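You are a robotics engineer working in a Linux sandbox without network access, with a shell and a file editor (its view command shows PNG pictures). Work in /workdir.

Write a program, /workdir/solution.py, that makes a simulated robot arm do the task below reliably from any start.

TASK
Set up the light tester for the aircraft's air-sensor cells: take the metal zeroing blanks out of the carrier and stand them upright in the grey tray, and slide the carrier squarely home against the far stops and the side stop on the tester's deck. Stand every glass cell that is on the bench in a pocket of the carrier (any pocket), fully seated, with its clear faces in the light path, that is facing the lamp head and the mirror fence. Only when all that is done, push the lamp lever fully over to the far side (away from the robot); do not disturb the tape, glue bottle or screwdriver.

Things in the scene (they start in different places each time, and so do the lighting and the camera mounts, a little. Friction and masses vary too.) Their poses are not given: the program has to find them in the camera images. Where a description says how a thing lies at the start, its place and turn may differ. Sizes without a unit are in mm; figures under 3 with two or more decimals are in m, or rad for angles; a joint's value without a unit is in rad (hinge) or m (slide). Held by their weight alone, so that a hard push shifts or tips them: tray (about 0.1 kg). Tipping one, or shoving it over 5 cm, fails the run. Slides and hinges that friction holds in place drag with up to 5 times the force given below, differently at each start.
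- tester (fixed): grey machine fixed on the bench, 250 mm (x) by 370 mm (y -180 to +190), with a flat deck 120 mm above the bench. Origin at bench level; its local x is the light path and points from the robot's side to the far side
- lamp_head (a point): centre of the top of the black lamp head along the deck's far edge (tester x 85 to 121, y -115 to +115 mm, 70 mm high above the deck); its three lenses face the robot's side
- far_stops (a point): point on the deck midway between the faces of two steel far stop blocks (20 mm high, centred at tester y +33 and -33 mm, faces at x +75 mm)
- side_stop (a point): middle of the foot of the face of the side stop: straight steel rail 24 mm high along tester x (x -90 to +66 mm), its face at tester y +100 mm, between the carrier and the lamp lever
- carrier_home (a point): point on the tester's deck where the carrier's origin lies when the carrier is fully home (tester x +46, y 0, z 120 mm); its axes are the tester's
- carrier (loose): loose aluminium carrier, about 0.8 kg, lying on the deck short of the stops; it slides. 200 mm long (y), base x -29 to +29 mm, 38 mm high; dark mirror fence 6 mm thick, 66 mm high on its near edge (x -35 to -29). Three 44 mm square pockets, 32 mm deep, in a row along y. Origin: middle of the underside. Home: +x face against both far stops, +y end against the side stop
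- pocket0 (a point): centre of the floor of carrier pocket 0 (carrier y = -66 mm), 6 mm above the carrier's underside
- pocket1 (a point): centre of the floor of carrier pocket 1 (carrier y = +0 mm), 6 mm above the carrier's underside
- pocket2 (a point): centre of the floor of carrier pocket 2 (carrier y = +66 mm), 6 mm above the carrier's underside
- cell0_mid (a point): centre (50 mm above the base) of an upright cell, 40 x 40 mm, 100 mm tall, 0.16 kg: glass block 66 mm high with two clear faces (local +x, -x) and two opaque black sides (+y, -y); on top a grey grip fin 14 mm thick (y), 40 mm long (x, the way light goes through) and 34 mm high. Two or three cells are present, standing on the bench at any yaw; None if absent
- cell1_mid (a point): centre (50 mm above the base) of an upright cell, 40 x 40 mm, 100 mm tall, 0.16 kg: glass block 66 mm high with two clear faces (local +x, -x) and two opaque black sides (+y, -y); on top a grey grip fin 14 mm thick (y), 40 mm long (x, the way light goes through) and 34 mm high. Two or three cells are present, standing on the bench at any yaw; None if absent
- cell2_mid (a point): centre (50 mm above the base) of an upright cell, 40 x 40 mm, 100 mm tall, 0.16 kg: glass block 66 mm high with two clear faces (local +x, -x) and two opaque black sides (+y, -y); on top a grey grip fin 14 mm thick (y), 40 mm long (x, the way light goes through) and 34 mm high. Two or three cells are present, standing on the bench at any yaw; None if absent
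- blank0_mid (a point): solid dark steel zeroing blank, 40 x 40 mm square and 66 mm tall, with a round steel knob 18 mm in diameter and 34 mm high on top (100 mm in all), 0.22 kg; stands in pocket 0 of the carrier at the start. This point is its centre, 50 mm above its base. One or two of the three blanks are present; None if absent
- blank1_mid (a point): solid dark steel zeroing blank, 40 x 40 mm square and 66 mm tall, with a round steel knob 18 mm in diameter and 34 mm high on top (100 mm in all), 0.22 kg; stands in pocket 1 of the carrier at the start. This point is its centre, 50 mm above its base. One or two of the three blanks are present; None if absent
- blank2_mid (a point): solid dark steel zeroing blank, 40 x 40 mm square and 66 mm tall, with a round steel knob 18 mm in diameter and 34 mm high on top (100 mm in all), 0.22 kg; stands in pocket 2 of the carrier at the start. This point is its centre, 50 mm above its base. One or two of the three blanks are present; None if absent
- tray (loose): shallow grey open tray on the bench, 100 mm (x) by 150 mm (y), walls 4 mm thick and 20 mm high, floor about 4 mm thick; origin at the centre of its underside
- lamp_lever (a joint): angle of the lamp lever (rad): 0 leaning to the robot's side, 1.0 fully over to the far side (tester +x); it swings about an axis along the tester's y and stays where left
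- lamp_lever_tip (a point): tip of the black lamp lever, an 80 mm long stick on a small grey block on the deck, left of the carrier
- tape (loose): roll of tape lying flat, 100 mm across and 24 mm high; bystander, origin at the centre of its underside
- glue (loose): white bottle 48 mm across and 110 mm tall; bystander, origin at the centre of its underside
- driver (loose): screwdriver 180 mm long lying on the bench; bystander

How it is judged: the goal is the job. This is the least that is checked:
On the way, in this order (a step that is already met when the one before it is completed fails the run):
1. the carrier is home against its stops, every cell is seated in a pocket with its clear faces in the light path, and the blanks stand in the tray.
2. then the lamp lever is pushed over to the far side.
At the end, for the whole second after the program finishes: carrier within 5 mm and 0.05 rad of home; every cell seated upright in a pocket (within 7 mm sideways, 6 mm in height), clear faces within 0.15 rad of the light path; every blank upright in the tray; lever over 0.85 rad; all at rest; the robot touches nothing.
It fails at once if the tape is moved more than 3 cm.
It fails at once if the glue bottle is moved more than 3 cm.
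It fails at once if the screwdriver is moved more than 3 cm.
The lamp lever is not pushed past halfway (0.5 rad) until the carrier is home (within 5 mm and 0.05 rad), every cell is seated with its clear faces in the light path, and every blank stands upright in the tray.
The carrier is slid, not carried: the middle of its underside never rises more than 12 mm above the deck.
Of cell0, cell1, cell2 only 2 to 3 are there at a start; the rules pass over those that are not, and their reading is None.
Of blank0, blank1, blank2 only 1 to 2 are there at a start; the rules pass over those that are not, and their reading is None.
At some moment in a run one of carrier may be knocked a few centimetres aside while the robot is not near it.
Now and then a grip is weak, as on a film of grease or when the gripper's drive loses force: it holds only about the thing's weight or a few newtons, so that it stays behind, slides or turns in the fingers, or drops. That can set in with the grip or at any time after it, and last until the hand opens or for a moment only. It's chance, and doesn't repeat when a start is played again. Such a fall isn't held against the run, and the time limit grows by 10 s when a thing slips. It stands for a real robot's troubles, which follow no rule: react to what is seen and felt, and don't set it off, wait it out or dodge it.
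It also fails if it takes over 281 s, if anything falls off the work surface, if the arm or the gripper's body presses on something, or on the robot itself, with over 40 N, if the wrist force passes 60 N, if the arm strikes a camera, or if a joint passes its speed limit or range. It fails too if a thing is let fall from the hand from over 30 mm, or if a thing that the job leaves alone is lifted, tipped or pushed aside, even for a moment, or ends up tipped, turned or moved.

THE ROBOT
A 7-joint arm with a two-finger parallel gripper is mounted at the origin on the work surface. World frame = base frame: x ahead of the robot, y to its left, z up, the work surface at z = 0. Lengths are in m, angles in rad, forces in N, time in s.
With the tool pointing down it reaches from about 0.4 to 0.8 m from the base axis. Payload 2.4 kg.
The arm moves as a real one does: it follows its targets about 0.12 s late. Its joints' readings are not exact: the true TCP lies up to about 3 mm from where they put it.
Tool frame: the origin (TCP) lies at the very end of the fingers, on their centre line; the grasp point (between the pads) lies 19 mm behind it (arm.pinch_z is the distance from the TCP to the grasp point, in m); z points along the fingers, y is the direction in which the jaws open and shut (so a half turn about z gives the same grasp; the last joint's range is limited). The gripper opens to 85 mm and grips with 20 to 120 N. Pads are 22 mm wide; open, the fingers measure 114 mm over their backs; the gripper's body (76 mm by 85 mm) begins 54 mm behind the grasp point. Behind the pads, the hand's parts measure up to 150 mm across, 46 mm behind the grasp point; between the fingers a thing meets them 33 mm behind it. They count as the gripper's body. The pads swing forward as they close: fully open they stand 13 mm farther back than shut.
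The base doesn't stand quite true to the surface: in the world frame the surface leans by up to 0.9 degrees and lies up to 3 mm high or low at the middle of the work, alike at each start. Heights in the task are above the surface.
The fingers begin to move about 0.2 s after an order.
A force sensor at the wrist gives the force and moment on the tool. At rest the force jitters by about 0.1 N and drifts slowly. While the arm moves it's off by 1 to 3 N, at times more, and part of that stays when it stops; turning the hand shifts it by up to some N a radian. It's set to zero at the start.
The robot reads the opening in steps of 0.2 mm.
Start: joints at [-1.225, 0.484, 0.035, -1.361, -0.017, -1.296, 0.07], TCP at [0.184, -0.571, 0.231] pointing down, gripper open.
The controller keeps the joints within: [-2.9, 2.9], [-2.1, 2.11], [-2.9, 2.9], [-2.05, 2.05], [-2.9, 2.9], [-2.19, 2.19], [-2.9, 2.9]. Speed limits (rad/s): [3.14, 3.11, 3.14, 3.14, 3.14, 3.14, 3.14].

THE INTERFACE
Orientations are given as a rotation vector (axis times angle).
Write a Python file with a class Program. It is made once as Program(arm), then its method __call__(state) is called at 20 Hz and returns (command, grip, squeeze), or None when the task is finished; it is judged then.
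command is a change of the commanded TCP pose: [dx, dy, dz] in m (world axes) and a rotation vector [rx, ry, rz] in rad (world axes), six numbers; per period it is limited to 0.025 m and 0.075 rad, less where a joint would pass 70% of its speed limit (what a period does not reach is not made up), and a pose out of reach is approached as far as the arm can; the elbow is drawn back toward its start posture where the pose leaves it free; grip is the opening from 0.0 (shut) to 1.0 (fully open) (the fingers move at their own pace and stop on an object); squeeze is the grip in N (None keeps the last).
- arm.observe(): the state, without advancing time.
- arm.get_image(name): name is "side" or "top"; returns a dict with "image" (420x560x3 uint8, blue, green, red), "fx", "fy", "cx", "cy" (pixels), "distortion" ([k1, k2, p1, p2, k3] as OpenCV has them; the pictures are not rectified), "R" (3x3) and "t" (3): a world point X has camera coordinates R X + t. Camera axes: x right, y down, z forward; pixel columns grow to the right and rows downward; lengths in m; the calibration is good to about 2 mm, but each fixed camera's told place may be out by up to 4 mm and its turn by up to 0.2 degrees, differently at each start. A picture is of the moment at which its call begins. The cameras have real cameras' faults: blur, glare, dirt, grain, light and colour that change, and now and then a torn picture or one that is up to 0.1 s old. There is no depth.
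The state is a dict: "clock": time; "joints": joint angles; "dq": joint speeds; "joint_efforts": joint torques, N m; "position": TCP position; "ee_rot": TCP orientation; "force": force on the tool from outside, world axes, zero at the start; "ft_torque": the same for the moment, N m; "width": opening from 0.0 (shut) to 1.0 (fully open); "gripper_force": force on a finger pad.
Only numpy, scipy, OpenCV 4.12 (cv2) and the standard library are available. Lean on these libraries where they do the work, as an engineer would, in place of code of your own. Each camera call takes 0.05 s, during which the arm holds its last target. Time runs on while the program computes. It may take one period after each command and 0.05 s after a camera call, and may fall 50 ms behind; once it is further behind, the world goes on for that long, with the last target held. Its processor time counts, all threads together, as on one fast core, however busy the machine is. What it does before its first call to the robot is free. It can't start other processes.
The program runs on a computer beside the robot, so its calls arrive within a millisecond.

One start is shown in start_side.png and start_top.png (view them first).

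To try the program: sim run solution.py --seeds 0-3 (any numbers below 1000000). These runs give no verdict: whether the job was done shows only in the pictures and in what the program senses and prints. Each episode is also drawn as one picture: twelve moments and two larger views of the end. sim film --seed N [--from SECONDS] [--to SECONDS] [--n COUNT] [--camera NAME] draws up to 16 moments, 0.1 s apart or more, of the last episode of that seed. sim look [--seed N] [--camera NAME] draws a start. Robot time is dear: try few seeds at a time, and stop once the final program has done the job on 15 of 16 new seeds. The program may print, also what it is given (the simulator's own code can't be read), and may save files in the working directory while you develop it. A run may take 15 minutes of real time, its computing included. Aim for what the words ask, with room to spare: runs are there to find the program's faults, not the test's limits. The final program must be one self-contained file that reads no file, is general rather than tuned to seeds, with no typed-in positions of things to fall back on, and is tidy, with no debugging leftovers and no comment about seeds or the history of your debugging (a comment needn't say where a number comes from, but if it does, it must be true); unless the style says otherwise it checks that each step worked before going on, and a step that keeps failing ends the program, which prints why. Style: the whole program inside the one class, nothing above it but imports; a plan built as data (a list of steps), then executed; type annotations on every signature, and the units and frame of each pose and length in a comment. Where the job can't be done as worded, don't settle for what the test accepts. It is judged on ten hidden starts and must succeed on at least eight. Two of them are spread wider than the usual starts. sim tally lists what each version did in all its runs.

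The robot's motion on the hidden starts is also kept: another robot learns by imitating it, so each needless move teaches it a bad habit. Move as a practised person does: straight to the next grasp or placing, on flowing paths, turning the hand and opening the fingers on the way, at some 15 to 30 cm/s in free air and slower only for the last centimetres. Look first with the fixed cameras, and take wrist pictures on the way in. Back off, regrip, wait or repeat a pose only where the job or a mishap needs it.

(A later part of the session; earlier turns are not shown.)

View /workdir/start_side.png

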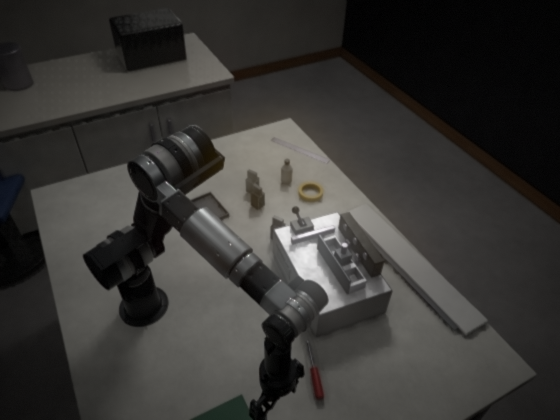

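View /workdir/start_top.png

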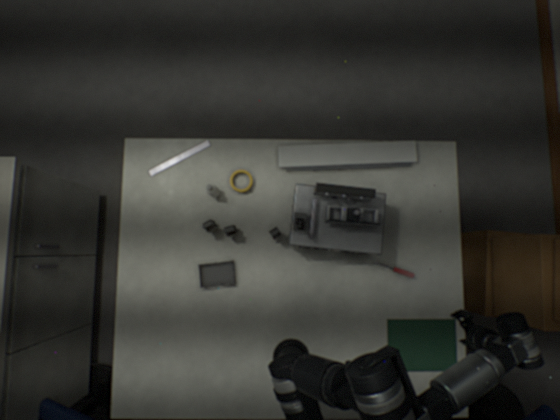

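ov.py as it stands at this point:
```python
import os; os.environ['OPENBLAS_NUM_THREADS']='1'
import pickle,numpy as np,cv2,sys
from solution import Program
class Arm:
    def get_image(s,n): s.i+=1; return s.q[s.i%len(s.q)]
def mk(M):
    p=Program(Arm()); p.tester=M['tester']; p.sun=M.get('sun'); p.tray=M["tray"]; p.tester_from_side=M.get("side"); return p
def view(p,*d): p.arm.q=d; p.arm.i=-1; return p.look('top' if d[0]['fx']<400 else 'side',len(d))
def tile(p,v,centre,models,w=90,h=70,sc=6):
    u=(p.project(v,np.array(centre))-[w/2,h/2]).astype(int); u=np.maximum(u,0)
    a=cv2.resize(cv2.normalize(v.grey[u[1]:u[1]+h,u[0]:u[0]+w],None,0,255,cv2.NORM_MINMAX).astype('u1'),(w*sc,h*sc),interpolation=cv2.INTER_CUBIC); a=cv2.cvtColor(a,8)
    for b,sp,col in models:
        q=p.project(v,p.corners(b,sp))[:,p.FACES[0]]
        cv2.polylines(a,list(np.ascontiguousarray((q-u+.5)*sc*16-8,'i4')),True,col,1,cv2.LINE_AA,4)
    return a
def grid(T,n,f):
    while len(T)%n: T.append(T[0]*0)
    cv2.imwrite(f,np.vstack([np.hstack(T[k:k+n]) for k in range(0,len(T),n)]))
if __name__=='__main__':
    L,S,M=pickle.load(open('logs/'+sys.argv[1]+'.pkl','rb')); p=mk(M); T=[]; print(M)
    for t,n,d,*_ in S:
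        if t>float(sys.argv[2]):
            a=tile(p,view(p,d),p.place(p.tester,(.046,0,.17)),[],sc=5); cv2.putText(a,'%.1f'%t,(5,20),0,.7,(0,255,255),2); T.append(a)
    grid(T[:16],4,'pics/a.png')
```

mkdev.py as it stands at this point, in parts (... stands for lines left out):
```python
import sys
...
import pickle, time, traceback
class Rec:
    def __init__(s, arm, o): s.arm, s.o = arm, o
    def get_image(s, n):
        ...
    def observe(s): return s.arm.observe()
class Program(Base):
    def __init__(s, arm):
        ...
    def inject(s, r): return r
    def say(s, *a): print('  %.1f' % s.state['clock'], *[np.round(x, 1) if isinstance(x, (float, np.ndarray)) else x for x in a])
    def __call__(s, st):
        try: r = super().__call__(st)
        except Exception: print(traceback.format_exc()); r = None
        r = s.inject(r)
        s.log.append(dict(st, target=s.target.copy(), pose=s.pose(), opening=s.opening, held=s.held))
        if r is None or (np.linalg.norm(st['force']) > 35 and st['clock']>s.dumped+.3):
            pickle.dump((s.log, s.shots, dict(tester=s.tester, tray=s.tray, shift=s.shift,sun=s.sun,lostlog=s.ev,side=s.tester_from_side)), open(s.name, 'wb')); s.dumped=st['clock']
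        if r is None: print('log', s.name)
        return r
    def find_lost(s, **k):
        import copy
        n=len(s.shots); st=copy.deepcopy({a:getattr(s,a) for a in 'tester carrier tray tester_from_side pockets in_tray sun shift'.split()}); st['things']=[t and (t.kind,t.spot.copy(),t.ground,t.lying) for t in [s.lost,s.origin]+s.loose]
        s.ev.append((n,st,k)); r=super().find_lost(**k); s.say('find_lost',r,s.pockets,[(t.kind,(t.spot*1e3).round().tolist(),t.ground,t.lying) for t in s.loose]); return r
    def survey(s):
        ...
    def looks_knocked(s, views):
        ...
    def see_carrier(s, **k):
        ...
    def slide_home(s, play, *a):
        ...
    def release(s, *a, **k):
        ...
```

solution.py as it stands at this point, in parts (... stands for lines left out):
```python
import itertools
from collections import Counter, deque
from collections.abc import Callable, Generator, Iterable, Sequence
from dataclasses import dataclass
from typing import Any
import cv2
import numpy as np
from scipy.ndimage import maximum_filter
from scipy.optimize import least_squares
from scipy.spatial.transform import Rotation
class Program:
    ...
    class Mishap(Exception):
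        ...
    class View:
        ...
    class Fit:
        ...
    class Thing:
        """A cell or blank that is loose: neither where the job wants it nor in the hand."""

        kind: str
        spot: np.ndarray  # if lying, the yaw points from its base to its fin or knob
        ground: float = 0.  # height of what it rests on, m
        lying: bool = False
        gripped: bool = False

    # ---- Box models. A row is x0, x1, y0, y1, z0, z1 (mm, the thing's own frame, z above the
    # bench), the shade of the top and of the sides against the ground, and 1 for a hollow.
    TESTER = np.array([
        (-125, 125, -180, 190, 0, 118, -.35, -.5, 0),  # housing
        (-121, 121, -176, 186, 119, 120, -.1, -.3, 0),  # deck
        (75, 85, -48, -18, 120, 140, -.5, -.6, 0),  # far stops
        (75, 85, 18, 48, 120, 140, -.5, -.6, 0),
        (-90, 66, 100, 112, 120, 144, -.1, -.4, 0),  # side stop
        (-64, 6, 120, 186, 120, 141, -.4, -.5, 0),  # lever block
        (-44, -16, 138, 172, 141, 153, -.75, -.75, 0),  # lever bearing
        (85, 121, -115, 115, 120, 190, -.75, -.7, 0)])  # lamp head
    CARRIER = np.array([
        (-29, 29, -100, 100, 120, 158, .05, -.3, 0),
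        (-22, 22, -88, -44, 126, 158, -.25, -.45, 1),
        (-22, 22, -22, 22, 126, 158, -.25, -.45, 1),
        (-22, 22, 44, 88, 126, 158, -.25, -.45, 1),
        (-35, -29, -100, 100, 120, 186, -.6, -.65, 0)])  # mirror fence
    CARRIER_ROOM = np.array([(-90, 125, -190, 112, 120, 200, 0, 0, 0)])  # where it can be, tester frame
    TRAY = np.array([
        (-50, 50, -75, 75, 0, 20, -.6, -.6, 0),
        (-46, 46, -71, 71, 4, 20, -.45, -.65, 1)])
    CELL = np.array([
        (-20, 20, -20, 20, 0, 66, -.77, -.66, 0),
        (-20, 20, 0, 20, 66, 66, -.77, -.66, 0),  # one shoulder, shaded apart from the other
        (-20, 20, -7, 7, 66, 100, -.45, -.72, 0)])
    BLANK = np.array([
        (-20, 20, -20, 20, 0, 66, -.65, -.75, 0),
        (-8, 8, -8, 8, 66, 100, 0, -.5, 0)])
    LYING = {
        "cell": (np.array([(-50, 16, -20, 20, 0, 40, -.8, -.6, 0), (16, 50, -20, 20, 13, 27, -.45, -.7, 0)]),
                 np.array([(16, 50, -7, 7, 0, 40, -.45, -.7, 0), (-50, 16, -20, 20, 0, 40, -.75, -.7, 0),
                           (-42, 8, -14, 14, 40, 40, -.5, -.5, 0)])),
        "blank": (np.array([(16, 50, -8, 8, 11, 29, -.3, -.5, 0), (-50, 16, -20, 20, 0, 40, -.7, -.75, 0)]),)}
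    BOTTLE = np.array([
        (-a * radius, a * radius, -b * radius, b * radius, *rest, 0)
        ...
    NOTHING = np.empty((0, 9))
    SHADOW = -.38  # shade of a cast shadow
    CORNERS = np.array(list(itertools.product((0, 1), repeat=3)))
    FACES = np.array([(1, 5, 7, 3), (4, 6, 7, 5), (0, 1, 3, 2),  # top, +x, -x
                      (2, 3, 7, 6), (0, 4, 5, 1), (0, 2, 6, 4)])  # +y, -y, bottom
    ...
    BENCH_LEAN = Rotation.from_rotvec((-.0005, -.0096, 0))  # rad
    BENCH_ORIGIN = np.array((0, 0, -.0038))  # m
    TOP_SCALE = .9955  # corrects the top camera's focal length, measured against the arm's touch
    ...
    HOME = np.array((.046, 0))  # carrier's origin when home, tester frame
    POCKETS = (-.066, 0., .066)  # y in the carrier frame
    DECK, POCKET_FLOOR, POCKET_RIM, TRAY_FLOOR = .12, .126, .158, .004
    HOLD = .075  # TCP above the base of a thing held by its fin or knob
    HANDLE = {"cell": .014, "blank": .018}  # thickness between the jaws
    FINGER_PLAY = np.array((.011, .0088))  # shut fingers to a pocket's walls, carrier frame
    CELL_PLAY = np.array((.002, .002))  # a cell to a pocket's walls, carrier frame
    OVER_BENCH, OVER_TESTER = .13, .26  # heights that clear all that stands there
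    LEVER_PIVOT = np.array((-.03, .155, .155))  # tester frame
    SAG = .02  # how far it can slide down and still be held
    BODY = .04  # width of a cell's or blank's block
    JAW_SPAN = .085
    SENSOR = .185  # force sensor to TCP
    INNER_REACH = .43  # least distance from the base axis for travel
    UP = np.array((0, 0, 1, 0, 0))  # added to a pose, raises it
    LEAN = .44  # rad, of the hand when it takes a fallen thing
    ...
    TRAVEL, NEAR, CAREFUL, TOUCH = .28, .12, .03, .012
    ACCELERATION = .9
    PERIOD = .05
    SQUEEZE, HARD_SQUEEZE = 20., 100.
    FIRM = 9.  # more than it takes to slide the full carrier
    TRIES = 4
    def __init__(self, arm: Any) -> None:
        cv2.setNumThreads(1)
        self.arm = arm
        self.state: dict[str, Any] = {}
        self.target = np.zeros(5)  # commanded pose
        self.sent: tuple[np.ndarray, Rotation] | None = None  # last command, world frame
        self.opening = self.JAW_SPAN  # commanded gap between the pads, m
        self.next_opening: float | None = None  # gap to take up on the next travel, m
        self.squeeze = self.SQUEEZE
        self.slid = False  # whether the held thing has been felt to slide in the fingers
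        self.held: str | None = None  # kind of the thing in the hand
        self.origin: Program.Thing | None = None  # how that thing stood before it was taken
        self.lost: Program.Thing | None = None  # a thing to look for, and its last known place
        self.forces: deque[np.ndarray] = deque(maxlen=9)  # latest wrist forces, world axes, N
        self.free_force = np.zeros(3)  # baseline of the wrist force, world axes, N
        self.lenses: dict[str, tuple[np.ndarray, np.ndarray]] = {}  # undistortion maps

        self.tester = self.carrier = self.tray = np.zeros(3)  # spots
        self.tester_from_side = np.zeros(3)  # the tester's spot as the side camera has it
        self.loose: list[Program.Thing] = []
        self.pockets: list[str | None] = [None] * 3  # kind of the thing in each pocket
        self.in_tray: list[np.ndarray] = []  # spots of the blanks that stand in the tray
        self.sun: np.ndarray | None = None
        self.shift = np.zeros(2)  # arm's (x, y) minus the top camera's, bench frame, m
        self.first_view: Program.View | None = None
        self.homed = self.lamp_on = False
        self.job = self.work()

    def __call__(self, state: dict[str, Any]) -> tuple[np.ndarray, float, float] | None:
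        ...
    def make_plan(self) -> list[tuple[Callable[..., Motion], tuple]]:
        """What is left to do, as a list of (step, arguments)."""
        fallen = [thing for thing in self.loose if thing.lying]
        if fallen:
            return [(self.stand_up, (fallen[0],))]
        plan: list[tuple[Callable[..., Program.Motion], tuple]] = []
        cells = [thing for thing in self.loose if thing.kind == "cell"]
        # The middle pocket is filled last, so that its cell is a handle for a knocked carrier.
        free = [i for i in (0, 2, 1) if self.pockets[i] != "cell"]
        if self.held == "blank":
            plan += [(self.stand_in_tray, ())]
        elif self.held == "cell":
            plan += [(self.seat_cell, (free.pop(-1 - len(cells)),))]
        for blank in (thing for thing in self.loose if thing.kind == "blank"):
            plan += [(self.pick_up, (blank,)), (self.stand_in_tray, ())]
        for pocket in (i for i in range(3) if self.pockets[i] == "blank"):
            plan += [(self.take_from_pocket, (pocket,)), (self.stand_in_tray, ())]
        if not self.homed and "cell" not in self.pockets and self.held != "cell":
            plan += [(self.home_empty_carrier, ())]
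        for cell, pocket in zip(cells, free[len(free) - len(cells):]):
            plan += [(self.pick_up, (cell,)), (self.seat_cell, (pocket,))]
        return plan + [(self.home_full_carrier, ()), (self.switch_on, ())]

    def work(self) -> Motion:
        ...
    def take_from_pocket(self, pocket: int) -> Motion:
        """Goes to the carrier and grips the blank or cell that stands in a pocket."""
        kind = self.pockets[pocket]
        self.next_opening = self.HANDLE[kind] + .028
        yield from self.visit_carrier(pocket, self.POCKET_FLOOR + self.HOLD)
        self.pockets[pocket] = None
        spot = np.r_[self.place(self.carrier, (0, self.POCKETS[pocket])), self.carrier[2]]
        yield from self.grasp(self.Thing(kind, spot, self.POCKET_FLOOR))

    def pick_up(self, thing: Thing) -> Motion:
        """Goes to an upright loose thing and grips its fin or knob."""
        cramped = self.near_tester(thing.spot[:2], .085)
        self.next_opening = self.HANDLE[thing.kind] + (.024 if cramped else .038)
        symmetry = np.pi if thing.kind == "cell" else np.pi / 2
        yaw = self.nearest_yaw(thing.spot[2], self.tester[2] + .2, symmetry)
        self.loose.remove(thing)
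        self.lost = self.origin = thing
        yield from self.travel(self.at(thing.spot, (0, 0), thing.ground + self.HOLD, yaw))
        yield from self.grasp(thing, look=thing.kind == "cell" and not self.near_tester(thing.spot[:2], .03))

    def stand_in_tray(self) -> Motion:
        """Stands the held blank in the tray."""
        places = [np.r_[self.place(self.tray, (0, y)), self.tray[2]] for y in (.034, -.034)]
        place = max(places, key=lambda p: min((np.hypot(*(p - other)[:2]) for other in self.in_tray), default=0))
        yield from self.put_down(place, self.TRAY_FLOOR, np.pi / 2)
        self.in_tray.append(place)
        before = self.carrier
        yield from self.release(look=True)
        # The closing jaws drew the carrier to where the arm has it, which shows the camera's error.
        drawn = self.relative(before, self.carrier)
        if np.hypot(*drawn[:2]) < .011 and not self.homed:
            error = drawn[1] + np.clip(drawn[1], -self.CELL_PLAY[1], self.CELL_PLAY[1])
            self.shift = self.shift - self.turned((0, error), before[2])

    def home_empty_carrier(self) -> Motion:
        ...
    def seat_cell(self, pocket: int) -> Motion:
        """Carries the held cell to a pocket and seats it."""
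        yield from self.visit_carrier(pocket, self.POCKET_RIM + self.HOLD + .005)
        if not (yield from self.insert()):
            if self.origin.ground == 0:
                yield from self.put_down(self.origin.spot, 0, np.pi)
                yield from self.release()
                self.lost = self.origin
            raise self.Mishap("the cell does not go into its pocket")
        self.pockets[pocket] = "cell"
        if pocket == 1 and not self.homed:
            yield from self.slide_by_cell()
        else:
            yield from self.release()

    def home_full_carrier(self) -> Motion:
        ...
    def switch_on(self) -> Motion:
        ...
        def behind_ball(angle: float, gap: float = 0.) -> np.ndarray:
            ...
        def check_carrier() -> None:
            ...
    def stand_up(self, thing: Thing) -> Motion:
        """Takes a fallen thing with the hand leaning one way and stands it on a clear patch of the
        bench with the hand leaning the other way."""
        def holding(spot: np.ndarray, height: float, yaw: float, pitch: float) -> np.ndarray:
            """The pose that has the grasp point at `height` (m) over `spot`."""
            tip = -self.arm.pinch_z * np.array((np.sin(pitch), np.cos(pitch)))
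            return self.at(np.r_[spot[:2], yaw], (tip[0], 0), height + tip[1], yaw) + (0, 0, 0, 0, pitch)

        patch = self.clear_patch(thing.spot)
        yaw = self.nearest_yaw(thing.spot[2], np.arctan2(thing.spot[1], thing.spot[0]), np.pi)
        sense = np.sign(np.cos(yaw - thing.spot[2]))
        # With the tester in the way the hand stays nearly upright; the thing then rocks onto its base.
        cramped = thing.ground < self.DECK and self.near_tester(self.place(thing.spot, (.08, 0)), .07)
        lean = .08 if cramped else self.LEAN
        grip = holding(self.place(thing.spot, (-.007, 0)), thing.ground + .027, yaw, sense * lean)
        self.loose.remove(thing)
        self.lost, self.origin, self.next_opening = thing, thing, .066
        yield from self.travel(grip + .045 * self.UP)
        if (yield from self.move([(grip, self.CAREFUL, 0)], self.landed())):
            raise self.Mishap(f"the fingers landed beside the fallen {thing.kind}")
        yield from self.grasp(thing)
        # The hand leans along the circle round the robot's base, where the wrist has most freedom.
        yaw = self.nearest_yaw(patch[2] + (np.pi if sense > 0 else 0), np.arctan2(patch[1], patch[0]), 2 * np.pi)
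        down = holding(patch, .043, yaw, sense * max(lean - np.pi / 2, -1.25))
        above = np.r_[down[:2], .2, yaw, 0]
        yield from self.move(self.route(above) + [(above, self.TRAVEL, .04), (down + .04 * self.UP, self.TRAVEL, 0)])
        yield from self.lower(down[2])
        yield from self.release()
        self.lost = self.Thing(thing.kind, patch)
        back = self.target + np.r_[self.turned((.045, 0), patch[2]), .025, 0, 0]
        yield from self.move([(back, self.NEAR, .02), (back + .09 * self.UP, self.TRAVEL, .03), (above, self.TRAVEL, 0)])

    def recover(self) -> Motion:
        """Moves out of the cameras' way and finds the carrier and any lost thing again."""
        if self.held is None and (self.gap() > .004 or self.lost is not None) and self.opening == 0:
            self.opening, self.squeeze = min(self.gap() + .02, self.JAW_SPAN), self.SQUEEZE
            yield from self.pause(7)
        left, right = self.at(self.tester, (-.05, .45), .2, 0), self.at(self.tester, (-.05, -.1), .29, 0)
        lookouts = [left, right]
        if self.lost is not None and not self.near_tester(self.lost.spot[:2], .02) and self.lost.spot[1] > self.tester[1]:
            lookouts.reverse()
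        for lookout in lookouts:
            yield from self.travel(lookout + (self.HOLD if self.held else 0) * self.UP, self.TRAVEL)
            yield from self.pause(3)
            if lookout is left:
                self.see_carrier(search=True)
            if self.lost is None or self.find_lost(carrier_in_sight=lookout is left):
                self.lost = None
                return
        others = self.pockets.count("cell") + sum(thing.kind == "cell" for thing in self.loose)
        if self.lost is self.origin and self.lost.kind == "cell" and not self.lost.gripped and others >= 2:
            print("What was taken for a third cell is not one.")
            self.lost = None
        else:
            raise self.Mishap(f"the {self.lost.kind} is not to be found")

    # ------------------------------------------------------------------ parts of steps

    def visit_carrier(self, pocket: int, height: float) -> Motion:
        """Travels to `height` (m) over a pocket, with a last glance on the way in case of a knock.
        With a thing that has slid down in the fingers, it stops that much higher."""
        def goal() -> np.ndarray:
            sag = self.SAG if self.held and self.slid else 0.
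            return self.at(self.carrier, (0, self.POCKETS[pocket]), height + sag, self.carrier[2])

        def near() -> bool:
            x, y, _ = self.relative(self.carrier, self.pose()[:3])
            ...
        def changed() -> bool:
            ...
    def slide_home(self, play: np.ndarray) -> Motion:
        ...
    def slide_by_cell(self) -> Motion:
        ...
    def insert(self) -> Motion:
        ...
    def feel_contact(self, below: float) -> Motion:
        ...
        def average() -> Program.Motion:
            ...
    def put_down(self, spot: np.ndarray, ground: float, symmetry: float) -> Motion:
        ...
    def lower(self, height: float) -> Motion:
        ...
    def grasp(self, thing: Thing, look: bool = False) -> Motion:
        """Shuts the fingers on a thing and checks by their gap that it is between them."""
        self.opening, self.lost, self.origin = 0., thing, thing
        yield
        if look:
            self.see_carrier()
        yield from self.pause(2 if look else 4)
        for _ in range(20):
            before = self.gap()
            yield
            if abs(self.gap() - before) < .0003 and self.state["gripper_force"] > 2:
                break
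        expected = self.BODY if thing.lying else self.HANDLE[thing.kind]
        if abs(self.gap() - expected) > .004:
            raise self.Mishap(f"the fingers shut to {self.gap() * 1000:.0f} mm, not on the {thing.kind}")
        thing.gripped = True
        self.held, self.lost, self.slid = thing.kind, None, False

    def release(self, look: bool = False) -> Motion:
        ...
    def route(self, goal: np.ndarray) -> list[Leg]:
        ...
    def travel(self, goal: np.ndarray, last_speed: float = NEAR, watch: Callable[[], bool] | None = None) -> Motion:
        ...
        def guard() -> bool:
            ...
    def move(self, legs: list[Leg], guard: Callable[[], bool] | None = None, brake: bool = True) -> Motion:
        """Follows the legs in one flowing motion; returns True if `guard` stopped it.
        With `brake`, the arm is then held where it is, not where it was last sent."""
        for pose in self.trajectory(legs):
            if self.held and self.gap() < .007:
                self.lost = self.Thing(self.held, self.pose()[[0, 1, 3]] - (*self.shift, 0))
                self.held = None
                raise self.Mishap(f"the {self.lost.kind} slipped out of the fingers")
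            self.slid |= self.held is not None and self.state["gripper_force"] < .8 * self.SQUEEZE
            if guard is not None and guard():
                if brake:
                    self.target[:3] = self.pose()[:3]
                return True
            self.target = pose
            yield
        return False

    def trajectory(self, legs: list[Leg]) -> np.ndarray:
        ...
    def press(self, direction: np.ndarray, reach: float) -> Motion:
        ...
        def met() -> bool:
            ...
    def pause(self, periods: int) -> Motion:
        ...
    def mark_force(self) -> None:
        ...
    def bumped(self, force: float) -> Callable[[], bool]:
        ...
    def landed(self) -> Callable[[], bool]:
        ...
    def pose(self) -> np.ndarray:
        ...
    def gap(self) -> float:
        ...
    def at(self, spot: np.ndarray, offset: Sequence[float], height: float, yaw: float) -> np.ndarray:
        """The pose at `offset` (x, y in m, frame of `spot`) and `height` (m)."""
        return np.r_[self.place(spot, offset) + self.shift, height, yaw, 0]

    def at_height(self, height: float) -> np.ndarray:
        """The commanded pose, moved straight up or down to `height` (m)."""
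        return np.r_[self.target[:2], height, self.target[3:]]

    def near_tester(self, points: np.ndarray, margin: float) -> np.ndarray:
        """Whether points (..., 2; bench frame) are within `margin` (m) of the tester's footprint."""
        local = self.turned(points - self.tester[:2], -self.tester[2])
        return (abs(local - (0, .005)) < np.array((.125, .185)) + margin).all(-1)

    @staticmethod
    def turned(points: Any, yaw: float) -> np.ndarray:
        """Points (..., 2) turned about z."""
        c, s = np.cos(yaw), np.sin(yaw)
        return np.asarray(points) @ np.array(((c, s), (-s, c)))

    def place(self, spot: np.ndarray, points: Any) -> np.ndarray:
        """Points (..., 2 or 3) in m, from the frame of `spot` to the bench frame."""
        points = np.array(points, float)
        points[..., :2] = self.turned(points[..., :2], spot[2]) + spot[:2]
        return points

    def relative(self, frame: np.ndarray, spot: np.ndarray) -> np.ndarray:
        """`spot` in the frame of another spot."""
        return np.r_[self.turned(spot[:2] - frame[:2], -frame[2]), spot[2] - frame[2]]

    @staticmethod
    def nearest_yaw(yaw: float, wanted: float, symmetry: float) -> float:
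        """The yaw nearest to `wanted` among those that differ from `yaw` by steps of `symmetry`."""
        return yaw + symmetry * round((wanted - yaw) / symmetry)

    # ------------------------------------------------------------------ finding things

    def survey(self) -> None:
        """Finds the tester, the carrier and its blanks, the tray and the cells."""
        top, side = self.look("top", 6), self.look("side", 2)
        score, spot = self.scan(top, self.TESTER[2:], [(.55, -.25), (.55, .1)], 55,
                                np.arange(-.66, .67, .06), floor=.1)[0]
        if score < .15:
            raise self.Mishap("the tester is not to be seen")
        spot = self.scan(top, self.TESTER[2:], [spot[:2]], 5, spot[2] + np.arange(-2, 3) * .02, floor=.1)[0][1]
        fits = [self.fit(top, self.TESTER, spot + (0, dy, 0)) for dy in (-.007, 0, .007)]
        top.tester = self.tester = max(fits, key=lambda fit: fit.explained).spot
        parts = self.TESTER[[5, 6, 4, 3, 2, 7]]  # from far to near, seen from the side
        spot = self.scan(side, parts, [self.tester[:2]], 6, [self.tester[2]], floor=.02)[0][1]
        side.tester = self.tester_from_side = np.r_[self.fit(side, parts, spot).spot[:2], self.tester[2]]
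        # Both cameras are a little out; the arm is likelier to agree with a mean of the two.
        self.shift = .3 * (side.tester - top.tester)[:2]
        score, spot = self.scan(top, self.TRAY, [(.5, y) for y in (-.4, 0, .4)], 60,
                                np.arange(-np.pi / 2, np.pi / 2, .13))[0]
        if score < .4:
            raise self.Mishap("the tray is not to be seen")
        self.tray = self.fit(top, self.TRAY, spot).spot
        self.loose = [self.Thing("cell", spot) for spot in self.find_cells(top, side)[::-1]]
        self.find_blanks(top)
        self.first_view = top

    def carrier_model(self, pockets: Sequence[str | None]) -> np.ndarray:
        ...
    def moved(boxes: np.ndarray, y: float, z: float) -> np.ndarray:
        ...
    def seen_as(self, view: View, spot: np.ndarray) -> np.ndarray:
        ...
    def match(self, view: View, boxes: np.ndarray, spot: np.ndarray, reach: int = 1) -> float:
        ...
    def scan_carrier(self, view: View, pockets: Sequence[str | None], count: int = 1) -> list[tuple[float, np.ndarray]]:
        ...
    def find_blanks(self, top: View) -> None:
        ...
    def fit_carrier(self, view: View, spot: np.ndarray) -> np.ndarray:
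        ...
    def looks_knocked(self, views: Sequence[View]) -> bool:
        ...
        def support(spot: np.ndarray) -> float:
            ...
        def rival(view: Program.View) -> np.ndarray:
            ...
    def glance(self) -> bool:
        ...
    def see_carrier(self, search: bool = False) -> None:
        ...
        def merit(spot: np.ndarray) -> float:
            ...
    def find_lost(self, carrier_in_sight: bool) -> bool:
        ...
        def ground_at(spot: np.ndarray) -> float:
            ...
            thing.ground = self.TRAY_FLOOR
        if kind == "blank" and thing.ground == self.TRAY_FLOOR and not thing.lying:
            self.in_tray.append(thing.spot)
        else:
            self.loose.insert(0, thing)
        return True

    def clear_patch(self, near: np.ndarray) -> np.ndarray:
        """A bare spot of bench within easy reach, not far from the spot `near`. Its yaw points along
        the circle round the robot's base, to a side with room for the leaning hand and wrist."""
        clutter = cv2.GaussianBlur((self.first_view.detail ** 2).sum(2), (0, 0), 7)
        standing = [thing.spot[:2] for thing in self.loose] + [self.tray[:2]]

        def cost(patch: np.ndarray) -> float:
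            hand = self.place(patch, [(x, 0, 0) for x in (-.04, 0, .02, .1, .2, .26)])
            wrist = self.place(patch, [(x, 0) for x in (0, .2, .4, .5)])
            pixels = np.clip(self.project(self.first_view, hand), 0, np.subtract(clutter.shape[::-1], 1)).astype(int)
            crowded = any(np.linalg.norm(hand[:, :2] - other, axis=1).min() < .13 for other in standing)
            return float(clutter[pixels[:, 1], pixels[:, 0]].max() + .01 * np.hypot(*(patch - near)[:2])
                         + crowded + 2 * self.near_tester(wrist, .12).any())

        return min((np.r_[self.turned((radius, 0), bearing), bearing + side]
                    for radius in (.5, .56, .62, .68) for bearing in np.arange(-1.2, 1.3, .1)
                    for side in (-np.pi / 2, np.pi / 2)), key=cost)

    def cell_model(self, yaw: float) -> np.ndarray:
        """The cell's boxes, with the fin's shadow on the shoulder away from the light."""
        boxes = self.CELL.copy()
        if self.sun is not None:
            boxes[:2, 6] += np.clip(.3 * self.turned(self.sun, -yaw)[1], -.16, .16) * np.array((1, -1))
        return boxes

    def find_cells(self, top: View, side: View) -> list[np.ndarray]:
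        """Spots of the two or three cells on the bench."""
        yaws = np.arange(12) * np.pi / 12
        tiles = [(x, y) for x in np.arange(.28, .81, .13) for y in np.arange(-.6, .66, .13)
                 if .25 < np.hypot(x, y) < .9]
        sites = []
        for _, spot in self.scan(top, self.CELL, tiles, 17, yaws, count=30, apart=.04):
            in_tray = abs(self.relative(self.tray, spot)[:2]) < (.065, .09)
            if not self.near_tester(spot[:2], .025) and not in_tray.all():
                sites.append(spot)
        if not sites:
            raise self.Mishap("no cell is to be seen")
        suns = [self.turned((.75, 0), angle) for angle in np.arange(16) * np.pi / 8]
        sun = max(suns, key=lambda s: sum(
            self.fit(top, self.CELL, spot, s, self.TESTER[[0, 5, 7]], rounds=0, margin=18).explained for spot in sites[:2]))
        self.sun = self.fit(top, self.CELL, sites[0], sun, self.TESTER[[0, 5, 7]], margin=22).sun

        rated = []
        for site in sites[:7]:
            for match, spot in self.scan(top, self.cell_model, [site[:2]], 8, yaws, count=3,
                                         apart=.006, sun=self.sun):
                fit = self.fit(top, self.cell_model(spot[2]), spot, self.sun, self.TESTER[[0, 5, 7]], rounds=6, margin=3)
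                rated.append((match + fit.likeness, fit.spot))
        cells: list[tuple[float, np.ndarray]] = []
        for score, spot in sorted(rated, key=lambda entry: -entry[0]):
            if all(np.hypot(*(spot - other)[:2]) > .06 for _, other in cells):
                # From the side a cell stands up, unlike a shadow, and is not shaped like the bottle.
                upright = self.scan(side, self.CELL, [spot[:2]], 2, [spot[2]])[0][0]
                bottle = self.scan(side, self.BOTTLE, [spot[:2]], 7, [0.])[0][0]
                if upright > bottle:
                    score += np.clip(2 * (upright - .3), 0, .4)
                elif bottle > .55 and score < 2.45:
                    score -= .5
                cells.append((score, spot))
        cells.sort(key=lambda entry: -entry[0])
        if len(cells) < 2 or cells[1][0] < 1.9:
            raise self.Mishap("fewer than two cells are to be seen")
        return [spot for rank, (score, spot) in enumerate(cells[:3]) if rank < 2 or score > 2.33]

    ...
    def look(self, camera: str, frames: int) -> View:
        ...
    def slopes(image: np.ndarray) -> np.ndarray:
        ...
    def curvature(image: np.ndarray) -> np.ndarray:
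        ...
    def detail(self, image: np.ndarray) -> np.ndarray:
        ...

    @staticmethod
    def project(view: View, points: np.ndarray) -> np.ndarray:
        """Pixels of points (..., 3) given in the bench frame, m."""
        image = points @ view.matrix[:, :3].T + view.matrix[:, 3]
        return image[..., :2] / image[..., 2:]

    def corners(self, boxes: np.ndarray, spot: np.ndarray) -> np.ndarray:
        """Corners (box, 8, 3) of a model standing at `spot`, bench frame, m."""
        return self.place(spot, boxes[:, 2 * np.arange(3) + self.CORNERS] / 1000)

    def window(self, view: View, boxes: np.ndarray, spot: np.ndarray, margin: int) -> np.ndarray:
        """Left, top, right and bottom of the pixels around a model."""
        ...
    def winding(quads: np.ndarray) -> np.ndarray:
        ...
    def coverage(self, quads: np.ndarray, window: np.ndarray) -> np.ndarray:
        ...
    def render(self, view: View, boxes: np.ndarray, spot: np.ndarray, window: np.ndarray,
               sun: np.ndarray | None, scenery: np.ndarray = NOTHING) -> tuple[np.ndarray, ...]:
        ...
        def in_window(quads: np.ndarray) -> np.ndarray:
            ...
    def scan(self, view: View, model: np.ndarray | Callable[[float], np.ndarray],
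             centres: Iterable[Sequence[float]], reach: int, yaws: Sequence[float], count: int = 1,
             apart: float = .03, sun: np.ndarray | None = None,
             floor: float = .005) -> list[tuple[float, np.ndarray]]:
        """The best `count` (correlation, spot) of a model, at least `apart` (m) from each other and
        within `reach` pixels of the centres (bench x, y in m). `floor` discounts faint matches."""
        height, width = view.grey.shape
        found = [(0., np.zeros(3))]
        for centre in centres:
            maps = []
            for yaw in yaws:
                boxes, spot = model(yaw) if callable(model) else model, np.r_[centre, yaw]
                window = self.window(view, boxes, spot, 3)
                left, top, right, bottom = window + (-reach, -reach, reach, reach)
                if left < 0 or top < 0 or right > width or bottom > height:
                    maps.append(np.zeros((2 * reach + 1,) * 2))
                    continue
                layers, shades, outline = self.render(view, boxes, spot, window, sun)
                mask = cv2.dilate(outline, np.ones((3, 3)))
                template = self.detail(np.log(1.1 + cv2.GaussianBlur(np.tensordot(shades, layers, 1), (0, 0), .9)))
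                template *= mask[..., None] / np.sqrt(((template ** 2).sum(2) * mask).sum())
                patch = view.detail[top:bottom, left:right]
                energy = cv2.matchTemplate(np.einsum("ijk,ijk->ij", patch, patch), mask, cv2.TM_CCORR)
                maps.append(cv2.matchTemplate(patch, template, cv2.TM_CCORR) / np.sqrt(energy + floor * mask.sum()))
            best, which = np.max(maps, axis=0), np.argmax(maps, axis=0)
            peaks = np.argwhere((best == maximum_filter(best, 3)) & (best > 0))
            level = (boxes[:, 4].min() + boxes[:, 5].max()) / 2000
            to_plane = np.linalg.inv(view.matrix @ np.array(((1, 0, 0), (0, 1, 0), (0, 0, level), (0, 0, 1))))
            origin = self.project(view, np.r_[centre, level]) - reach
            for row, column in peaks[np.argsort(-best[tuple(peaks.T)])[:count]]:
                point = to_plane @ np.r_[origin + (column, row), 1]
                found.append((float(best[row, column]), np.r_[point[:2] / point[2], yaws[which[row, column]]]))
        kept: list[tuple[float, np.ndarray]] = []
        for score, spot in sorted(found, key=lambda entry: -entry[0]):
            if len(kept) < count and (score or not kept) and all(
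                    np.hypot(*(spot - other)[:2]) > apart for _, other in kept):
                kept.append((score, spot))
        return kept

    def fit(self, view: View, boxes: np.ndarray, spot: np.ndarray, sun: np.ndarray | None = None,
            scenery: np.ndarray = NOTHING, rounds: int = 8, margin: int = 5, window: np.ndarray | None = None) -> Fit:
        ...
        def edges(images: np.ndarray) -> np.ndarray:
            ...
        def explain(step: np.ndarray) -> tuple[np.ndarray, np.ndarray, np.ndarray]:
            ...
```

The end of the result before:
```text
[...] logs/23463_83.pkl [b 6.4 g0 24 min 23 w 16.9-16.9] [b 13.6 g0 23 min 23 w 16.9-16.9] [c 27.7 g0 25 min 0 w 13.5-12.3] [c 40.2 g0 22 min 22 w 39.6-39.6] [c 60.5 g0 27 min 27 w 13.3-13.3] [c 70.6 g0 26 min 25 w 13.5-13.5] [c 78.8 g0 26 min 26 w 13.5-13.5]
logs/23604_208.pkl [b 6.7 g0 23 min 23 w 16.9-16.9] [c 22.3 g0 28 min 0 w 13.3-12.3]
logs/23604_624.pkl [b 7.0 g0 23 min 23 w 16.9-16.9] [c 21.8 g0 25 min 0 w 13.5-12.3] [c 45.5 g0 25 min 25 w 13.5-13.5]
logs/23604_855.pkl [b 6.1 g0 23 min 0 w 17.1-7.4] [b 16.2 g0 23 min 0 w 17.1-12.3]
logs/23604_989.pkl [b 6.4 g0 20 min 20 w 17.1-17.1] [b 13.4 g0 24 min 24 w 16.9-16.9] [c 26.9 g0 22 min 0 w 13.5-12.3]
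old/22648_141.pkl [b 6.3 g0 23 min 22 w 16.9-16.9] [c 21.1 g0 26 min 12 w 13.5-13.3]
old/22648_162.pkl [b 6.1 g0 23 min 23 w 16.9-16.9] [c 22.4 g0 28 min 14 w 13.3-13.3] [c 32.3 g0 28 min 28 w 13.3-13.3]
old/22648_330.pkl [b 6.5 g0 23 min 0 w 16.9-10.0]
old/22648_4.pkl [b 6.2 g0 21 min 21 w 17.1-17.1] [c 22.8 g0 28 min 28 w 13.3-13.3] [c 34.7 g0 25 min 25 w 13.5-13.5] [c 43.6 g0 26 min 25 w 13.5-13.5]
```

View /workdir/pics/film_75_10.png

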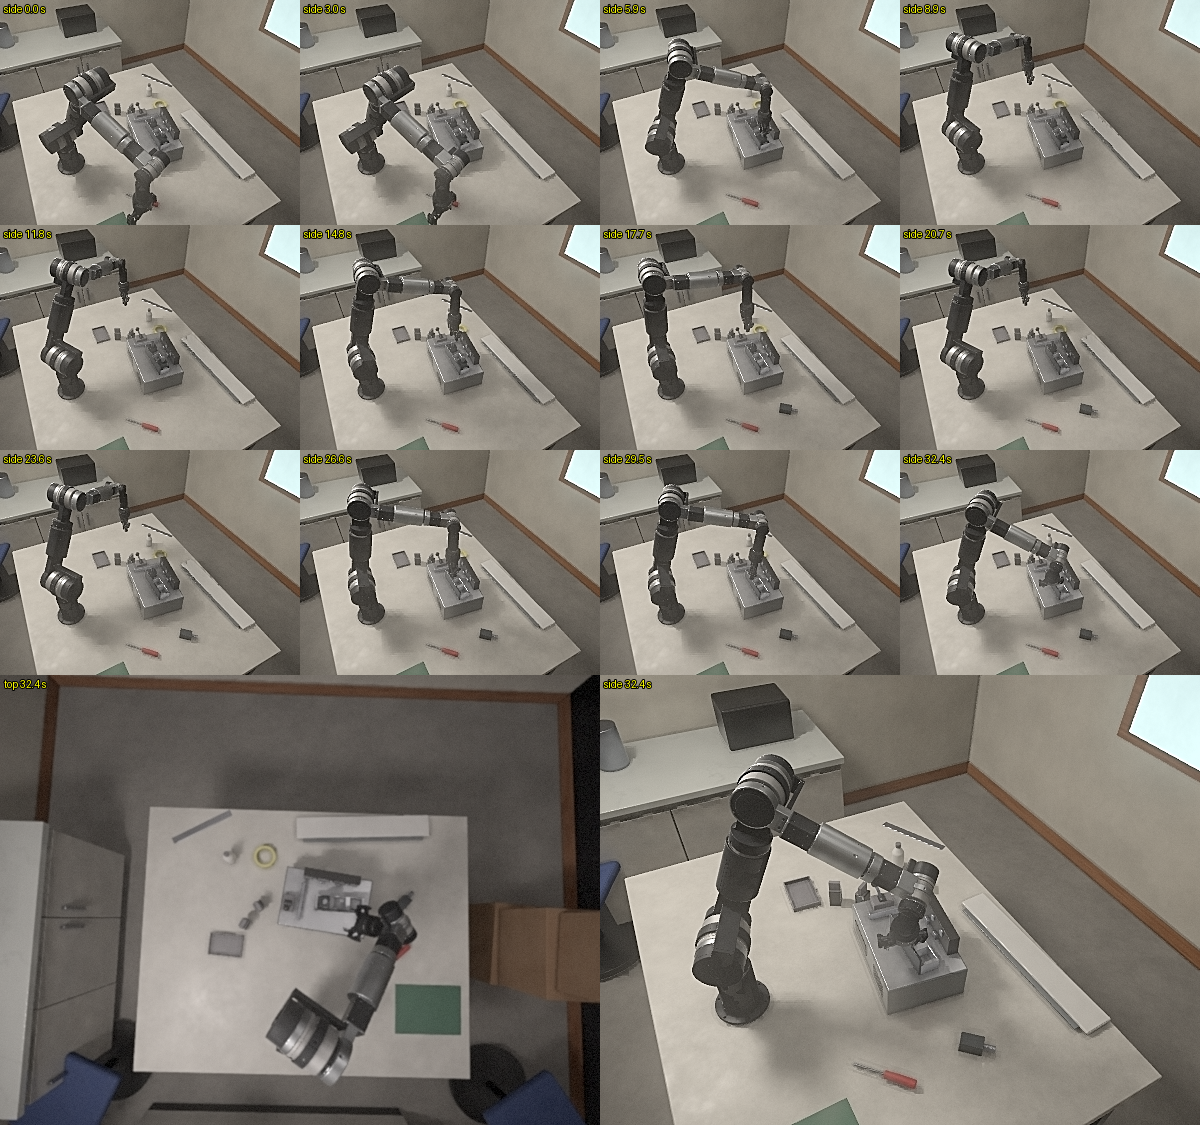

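```bash
cd /workdir && python3 - <<'E'
exec(open('ed.py').read())
between('    def find_lost(','    def clear_patch(','''    def find_lost(self) -> bool:
        """Looks for the lost thing on the bench, on the deck and in the pockets, and notes it."""
        top, side, kind = self.look("top", 3), self.look("side", 1), self.lost.kind
        options = self.sightings(top, side, kind)

        def support(pockets: Sequence[str | None]) -> float:
            return sum(self.match(view, self.carrier_model(pockets), self.carrier) for view in (top, side))

        for i in (i for i in range(3) if self.pockets[i] is None):
            gain = support(self.pockets[:i] + [kind] + self.pockets[i + 1:]) - support(self.pockets)
            options.append((1.6 + 4 * gain, self.Thing(kind, self.pocket_spot(i), self.POCKET_FLOOR)))
        options = [(score, thing) for score, thing in options if score > 1.4 and not any(
            np.hypot(*(thing.spot - spot)[:2]) < .008 and abs(np.sin(thing.spot[2] - spot[2])) < .4
            for spot in self.missed)]
        self.options = sorted(options, key=lambda option: -option[0])
        if not options:
            return False
        thing = max(options, key=lambda option: option[0])[1]
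        self.note(thing)
        if thing.ground == self.POCKET_FLOOR:
            self.unseated = self.pocket_at(thing.spot)
        return True

    def sightings(self, top: View, side: View, kind: str) -> list[tuple[float, Thing]]:
        """Rates a thing standing or lying where it was last known and wherever the top view has
        grown darker since the start, leaving out what is accounted for."""
        change = np.log((self.first_view.grey + 10) / (top.grey + 10))
        darker = cv2.GaussianBlur(change, (0, 0), 2) - cv2.GaussianBlur(change, (0, 0), 14)
        known = [thing.spot for thing in self.loose] + self.in_tray
        arm = np.arctan2(self.target[1], self.target[0])

        def free(point: np.ndarray) -> bool:
            on_carrier = (abs(self.relative(self.carrier, np.r_[point, 0])[:2]) < (.048, .115)).all()
            return (.25 < np.hypot(*point) < .85 and abs(np.arctan2(point[1], point[0]) - arm) > .3 and point[0] > 0
                    and not on_carrier and all(np.hypot(*(point - spot[:2])) > .038 for spot in known))

        peaks = np.argwhere((darker == maximum_filter(darker, 11)) & (darker > .06))
        pixels = peaks[np.argsort(-darker[tuple(peaks.T)]), ::-1]
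        upright = self.CELL if kind == "cell" else self.BLANK
        rated = []
        for ground, scenery in (0., self.TESTER[[0, 5, 7]]), (self.DECK, self.TESTER[2:]):
            sites = [self.lost.spot[:2], self.origin.spot[:2], *self.unproject(top, pixels, ground + .03)]
            sites = [site for site in sites if free(site) and self.near_tester(site, 0) == (ground > 0)]
            for site, boxes in itertools.product(sites[:8], (upright, *self.LYING[kind])):
                lying, model = boxes is not upright, self.moved(boxes, 0, ground)
                (score, spot), = self.scan(top, model, [site], 7, np.arange(24) * np.pi / 12, sun=self.sun)
                if score < .3 or not free(spot[:2]):
                    continue
                # The fin's direction is the least sure thing about a standing cell.
                for turn in (0, np.pi / 2) if boxes is self.CELL else (0,):
                    fit = self.fit(top, model, spot + (0, 0, turn), self.sun, scenery)
                    column, row = self.project(top, np.r_[fit.spot[:2], ground + .03]).round().astype(int)
                    was_here = not lying and np.hypot(*(fit.spot - self.origin.spot)[:2]) < .025
                    novelty = 0. if was_here else np.clip(3 * (darker[row, column] - .15), -.5, .1)
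                    score = self.match(top, model, fit.spot) + (fit.likeness + self.match(side, model, fit.spot, 2)) / 2
                    rated.append((score + novelty, self.Thing(kind, fit.spot, ground, lying)))
        return rated

    def note(self, thing: Thing) -> None:
        """Enters a thing that has been found where it belongs in the program's picture of the scene."""
        if (abs(self.relative(self.tray, thing.spot)[:2]) < (.04, .065)).all():
            thing.ground = self.TRAY_FLOOR
        if thing.ground == self.POCKET_FLOOR:
            self.pockets[self.pocket_at(thing.spot)] = thing.kind
        elif thing.ground == self.TRAY_FLOOR and thing.kind == "blank" and not thing.lying:
            self.in_tray.append(thing.spot)
        else:
            self.loose.insert(0, thing)
        self.lost = None

''')
between('    def recover(','    # ------------------------------------------------------------------ parts of steps','''    def recover(self) -> Motion:
        """Gets ready to go on after a mishap. Unless a thing has simply stayed behind, the arm swings
        out of the cameras' way, and the carrier and any lost thing are found again."""
        if self.bumped(6.)():
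            yield from self.move([(self.at_height(self.target[2] + .02), .05, 0)])
        if self.held is None and self.opening == 0 and (self.lost is not None or self.gap() > .004):
            self.opening, self.squeeze = min(max(self.gap(), self.HANDLE["blank"]) + .022, self.JAW_SPAN), self.SQUEEZE
            yield from self.pause(7)
        if self.lost is not None and self.lost is self.origin and self.lost.gripped:
            self.note(self.lost)
            return
        bearings = [1.25, -.1]  # rad, round the robot's base
        if self.lost is not None and np.arctan2(self.lost.spot[1], self.lost.spot[0]) > .95:
            bearings.reverse()
        for bearing in bearings if self.lost else [.7]:
            height = self.OVER_TESTER + (self.HOLD if self.held else 0)
            yield from self.travel(np.r_[self.turned((.55, 0), bearing), height, bearing, 0], self.TRAVEL)
            yield from self.pause(3)
            if bearing > 0:
                self.see_carrier(search=True)
            if self.lost is None or self.find_lost():
                return
        others = self.pockets.count("cell") + sum(thing.kind == "cell" for thing in self.loose)
        if self.lost.kind == "cell" and others == 2 and self.lost is self.origin and self.lost.doubtful:
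            print("What was taken for a third cell is not one.")
            self.lost = None
        else:
            raise self.Mishap(f"the {self.lost.kind} is not to be found")

''')
rep('''        gripped: bool = False
''','''        gripped: bool = False  # whether the fingers have felt it at this spot
        doubtful: bool = False  # seen too faintly to be sure that it exists
''')
rep('''        self.loose = [self.Thing("cell", spot) for spot in self.find_cells(top, side)[::-1]]''','''        self.loose = self.find_cells(top, side)[::-1]''')
rep('''side: View) -> list[np.ndarray]:
        """Spots of the two or three cells on the bench."""''','''side: View) -> list[Thing]:
        """The two or three cells on the bench, the plainest first."""''')
rep('''        return [spot for rank, (score, spot) in enumerate(cells[:3]) if rank < 2 or score > 2.33]''','''        return [self.Thing("cell", spot, doubtful=rank == 2 and score < 2.6)
                for rank, (score, spot) in enumerate(cells[:3]) if rank < 2 or score > 2.3]''')
rep('''                self.lost = self.Thing(self.held, self.pose()[[0, 1, 3]] - (*self.shift, 0))
                self.held = None
''','''                x, y, z, yaw, _ = self.pose()
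                spot = np.array((x, y, yaw)) - (*self.shift, 0)
                stayed = z < self.origin.ground + self.HOLD + .045 and np.hypot(*(spot - self.origin.spot)[:2]) < .012
                self.lost = self.origin if stayed and not self.origin.lying else self.Thing(self.held, spot)
                self.held = None
''')
rep('''        self.opening, self.lost, self.origin = 0., thing, thing
''','''        self.opening, self.lost, self.origin, thing.gripped = 0., thing, thing, False
''')
rep('''        if abs(self.gap() - expected) > .004:
''','''        if abs(self.gap() - expected) > .004:
            self.missed.append(thing.spot)
''')
rep('''        thing.gripped = True
        self.held, self.lost, self.slid = thing.kind, None, False''','''        thing.gripped, thing.doubtful = True, False
        self.held, self.lost, self.slid = thing.kind, None, False
        self.missed.clear()''')
rep('''        self.forces: deque''','''        self.missed: list[np.ndarray] = []  # spots where the fingers have just failed to find it
        self.forces: deque''')
rep('''        self.in_tray: list''','''        self.unseated: int | None = None  # pocket that a thing has fallen into, perhaps not all the way
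        self.in_tray: list''')
rep('''        free = [i for i in (0, 2, 1) if self.pockets[i] != "cell"]
''','''        free = [i for i in (0, 2, 1) if self.pockets[i] != "cell" or i == self.unseated]
''')
rep('''            plan += [(self.seat_cell, (free.pop(-1 - len(cells)),))]
''','''            plan += [(self.seat_cell, (free.pop(-1 - len(cells)),))]
        elif self.unseated is not None and self.pockets[self.unseated] == "cell":
            plan += [(self.take_from_pocket, (self.unseated,)), (self.seat_cell, (free.pop(-1 - len(cells)),))]
''')
between('        kind = self.pockets[pocket]\n','    def pick_up(','''        kind, height = self.pockets[pocket], self.POCKET_FLOOR + self.HOLD
        if pocket == self.unseated:
            # Its height is not known: feel for its shoulders with the fingers only a little open.
            self.next_opening = self.HANDLE[kind] + .014
            yield from self.visit_carrier(pocket, height + .045)
            if (yield from self.move([(self.at_height(height), .02, 0)], self.landed())):
                yield from self.move([(self.at_height(self.target[2] + .007), self.CAREFUL, 0)])
            self.unseated = None
        else:
            self.next_opening = self.HANDLE[kind] + .028
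            yield from self.visit_carrier(pocket, height)
        self.pockets[pocket] = None
        yield from self.grasp(self.Thing(kind, self.pocket_spot(pocket), self.POCKET_FLOOR))

''')
rep('''    def near_tester(''','''    def pocket_spot(self, pocket: int) -> np.ndarray:
        return np.r_[self.place(self.carrier, (0, self.POCKETS[pocket])), self.carrier[2]]

    def pocket_at(self, spot: np.ndarray) -> int:
        """The pocket nearest to a spot."""
        return int(np.argmin(abs(self.relative(self.carrier, spot)[1] - self.POCKETS)))

    def near_tester(''')
rep('''    def corners(self,''','''    @staticmethod
    def unproject(view: View, pixels: np.ndarray, height: float) -> np.ndarray:
        """Bench x, y (m) of the points at `height` (m) that are seen at pixels (n, 2)."""
        plane = view.matrix @ np.array(((1, 0, 0), (0, 1, 0), (0, 0, height), (0, 0, 1)))
        points = np.c_[pixels, np.ones(len(pixels))] @ np.linalg.inv(plane).T
        return points[:, :2] / points[:, 2:]

    def corners(self,''')
between('            level = (boxes[:, 4].min()','        kept: list','''            peaks = peaks[np.argsort(-best[tuple(peaks.T)])[:count]]
            level = (boxes[:, 4].min() + boxes[:, 5].max()) / 2000
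            points = self.unproject(view, self.project(view, np.r_[centre, level]) - reach + peaks[:, ::-1], level)
            found += [(float(best[row, column]), np.r_[point, yaws[which[row, column]]])
                      for (row, column), point in zip(peaks, points)]
''')
between('        places = [np.r_[self.place(self.tray','        yield from self.put_down(place','''        offsets = [(0, .034), (0, -.034), *itertools.product((.02, -.02), (.045, -.045))]  # tray frame, m
        place = max((np.r_[self.place(self.tray, offset), self.tray[2]] for offset in offsets),
                    key=lambda spot: min([.06] + [np.hypot(*(spot - other)[:2]) for other in self.in_tray]))
''')
rep('''        yield from self.travel(grip + .045 * self.UP)''','''        thing.gripped = False
        yield from self.travel(grip + (.12 if self.near_tester(thing.spot[:2], .09) else .045) * self.UP)''')
rep('''        self.lost = self.origin = thing
        yield from self.travel(self.at(thing.spot''','''        self.lost = self.origin = thing
        thing.gripped = False
        yield from self.travel(self.at(thing.spot''')
rep('''                self.lost = self.origin
            raise''','''                self.lost = self.Thing("cell", self.origin.spot)
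            raise''')
save()
s=open('mkdev.py').read()
rep("s.say('find_lost',r,","s.say('options',[(round(float(a),2),(t.spot*1e3).round().tolist(),t.ground,t.lying) for a,t in s.options[:4]]); s.say('find_lost',r,")
rep("pockets in_tray sun shift'","pockets in_tray sun shift target missed'")
open('mkdev.py','w').write(s)
E
cat > t15.py <<'E'
from ov import *
import glob,time
from multiprocessing import Pool
def one(e):
    f,k=e
    L,S,M=pickle.load(open(f,'rb')); p=mk(M); n,st,kw=M['lostlog'][k]
    p.first_view=view(p,*[s[2] for s in S[:6]])
    for a,b in st.items(): setattr(p,a,b)
    th=[t and p.Thing(*t) for t in st['things']]; p.lost,p.origin,p.loose=th[0],th[1],th[2:]
    p.target=min(L,key=lambda s:abs(s['clock']-S[n][0]))['target']
    p.arm.q=[s[2] for s in S[n:n+4]]; p.arm.i=-1; t=time.time(); p.find_lost()
    return '%s %d %.1fs arm %.2f '%(f,k,time.time()-t,np.arctan2(p.target[1],p.target[0]))+''.join(' | %.2f %s %s %s'%(a,(t.spot*1e3).round(),t.ground,'L' if t.lying else 'U') for a,t in p.options[:4])
J=[(f,k) for f in sorted(glob.glob('logs/'+sys.argv[1]+'*.pkl')) for k in range(min(3,len(pickle.load(open(f,'rb'))[2]['lostlog'])))]
print('\n'.join(Pool(4).map(one,J)))
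E
python3 t15.py 23
```

```text
logs/23463_593.pkl 0 2.3s arm -0.39  | 2.08 [ 690.  196. 3764.] 0.0 U | 2.08 [ 690.  196. 3764.] 0.0 U | 1.66 [ 691.  196. 5343.] 0.0 U | 1.66 [ 691.  196. 5345.] 0.0 U
logs/23463_768.pkl 0 1.4s arm 0.54  | 2.28 [ 514. -239. -207.] 0.126 U | 1.46 [507. 635. 688.] 0.0 L | 1.45 [ 454.  584. 3940.] 0.0 L
logs/23463_83.pkl 0 2.0s arm 0.57  | 1.53 [ 592.  150. 5671.] 0.0 U | 1.50 [ 475.  658. 3806.] 0.0 L | 1.50 [ 593.  150. 7236.] 0.0 U | 1.47 [  33.  350. 2328.] 0.0 L
logs/23463_83.pkl 1 1.5s arm -0.42  | 2.22 [ 286.  550. 2651.] 0.0 U | 2.21 [ 286.  550. 5793.] 0.0 U | 1.68 [ 285.  550. 7543.] 0.0 U | 1.66 [ 285.  550. 4388.] 0.0 U
logs/23604_208.pkl 0 1.7s arm -0.36  | 1.56 [ 568. -161. -188.] 0.126 U
logs/23604_208.pkl 1 2.4s arm 0.56  | 1.45 [ 73. 277. 542.] 0.0 L | 1.45 [ 73. 277. 542.] 0.0 L | 1.41 [206. 404. 588.] 0.0 L
logs/23604_208.pkl 2 1.9s arm 0.56 
logs/23604_624.pkl 0 3.0s arm 0.52  | 1.71 [ 666. -141.  108.] 0.126 U | 1.55 [ 113.  265. 5267.] 0.0 L | 1.48 [482. 585. 733.] 0.0 L | 1.46 [ 311.  330. 3625.] 0.0 L
logs/23604_624.pkl 1 2.6s arm 0.52  | 1.78 [ 666. -141.  108.] 0.126 U | 1.53 [ 115.  261. 2196.] 0.0 L | 1.45 [482. 584. 733.] 0.0 L | 1.44 [482. 584. 734.] 0.0 L
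logs/23604_624.pkl 2 2.5s arm 0.52  | 1.51 [ 115.  262. 2190.] 0.0 L | 1.44 [482. 584. 735.] 0.0 L | 1.44 [482. 584. 734.] 0.0 L
logs/23604_855.pkl 0 1.5s arm 0.62  | 2.40 [ 512. -191.  -33.] 0.126 U
logs/23604_855.pkl 1 1.4s arm 0.62  | 2.35 [ 542. -446. 5545.] 0.0 L | 1.55 [ 522. -424.  831.] 0.0 U | 1.44 [ 56. 273. 725.] 0.0 U | 1.41 [ 316.  430. 3665.] 0.0 L
logs/23604_855.pkl 2 0.9s arm -0.36  | 2.37 [ 542. -445. 5543.] 0.0 L | 1.58 [ 523. -422.  860.] 0.0 U
logs/23604_989.pkl 0 1.7s arm 0.68  | 1.51 [532. -54. 105.] 0.126 U | 1.45 [ 234.  600. 3977.] 0.0 L | 1.43 [233. 599. 916.] 0.0 L | 1.43 [ 213.  472. 2151.] 0.0 L
logs/23604_989.pkl 1 1.7s arm 0.68  | 1.51 [532. -54. 105.] 0.126 U | 1.43 [ 213.  474. 2150.] 0.0 L | 1.42 [ 235.  601. 3968.] 0.0 L | 1.40 [235. 600. 886.] 0.0 L
logs/23604_989.pkl 2 2.1s arm 0.68  | 1.50 [532. -54. 105.] 0.126 U | 1.48 [422. -23. 226.] 0.12 U | 1.48 [422. -23. 226.] 0.12 U | 1.45 [216. 577. 896.] 0.0 U
```

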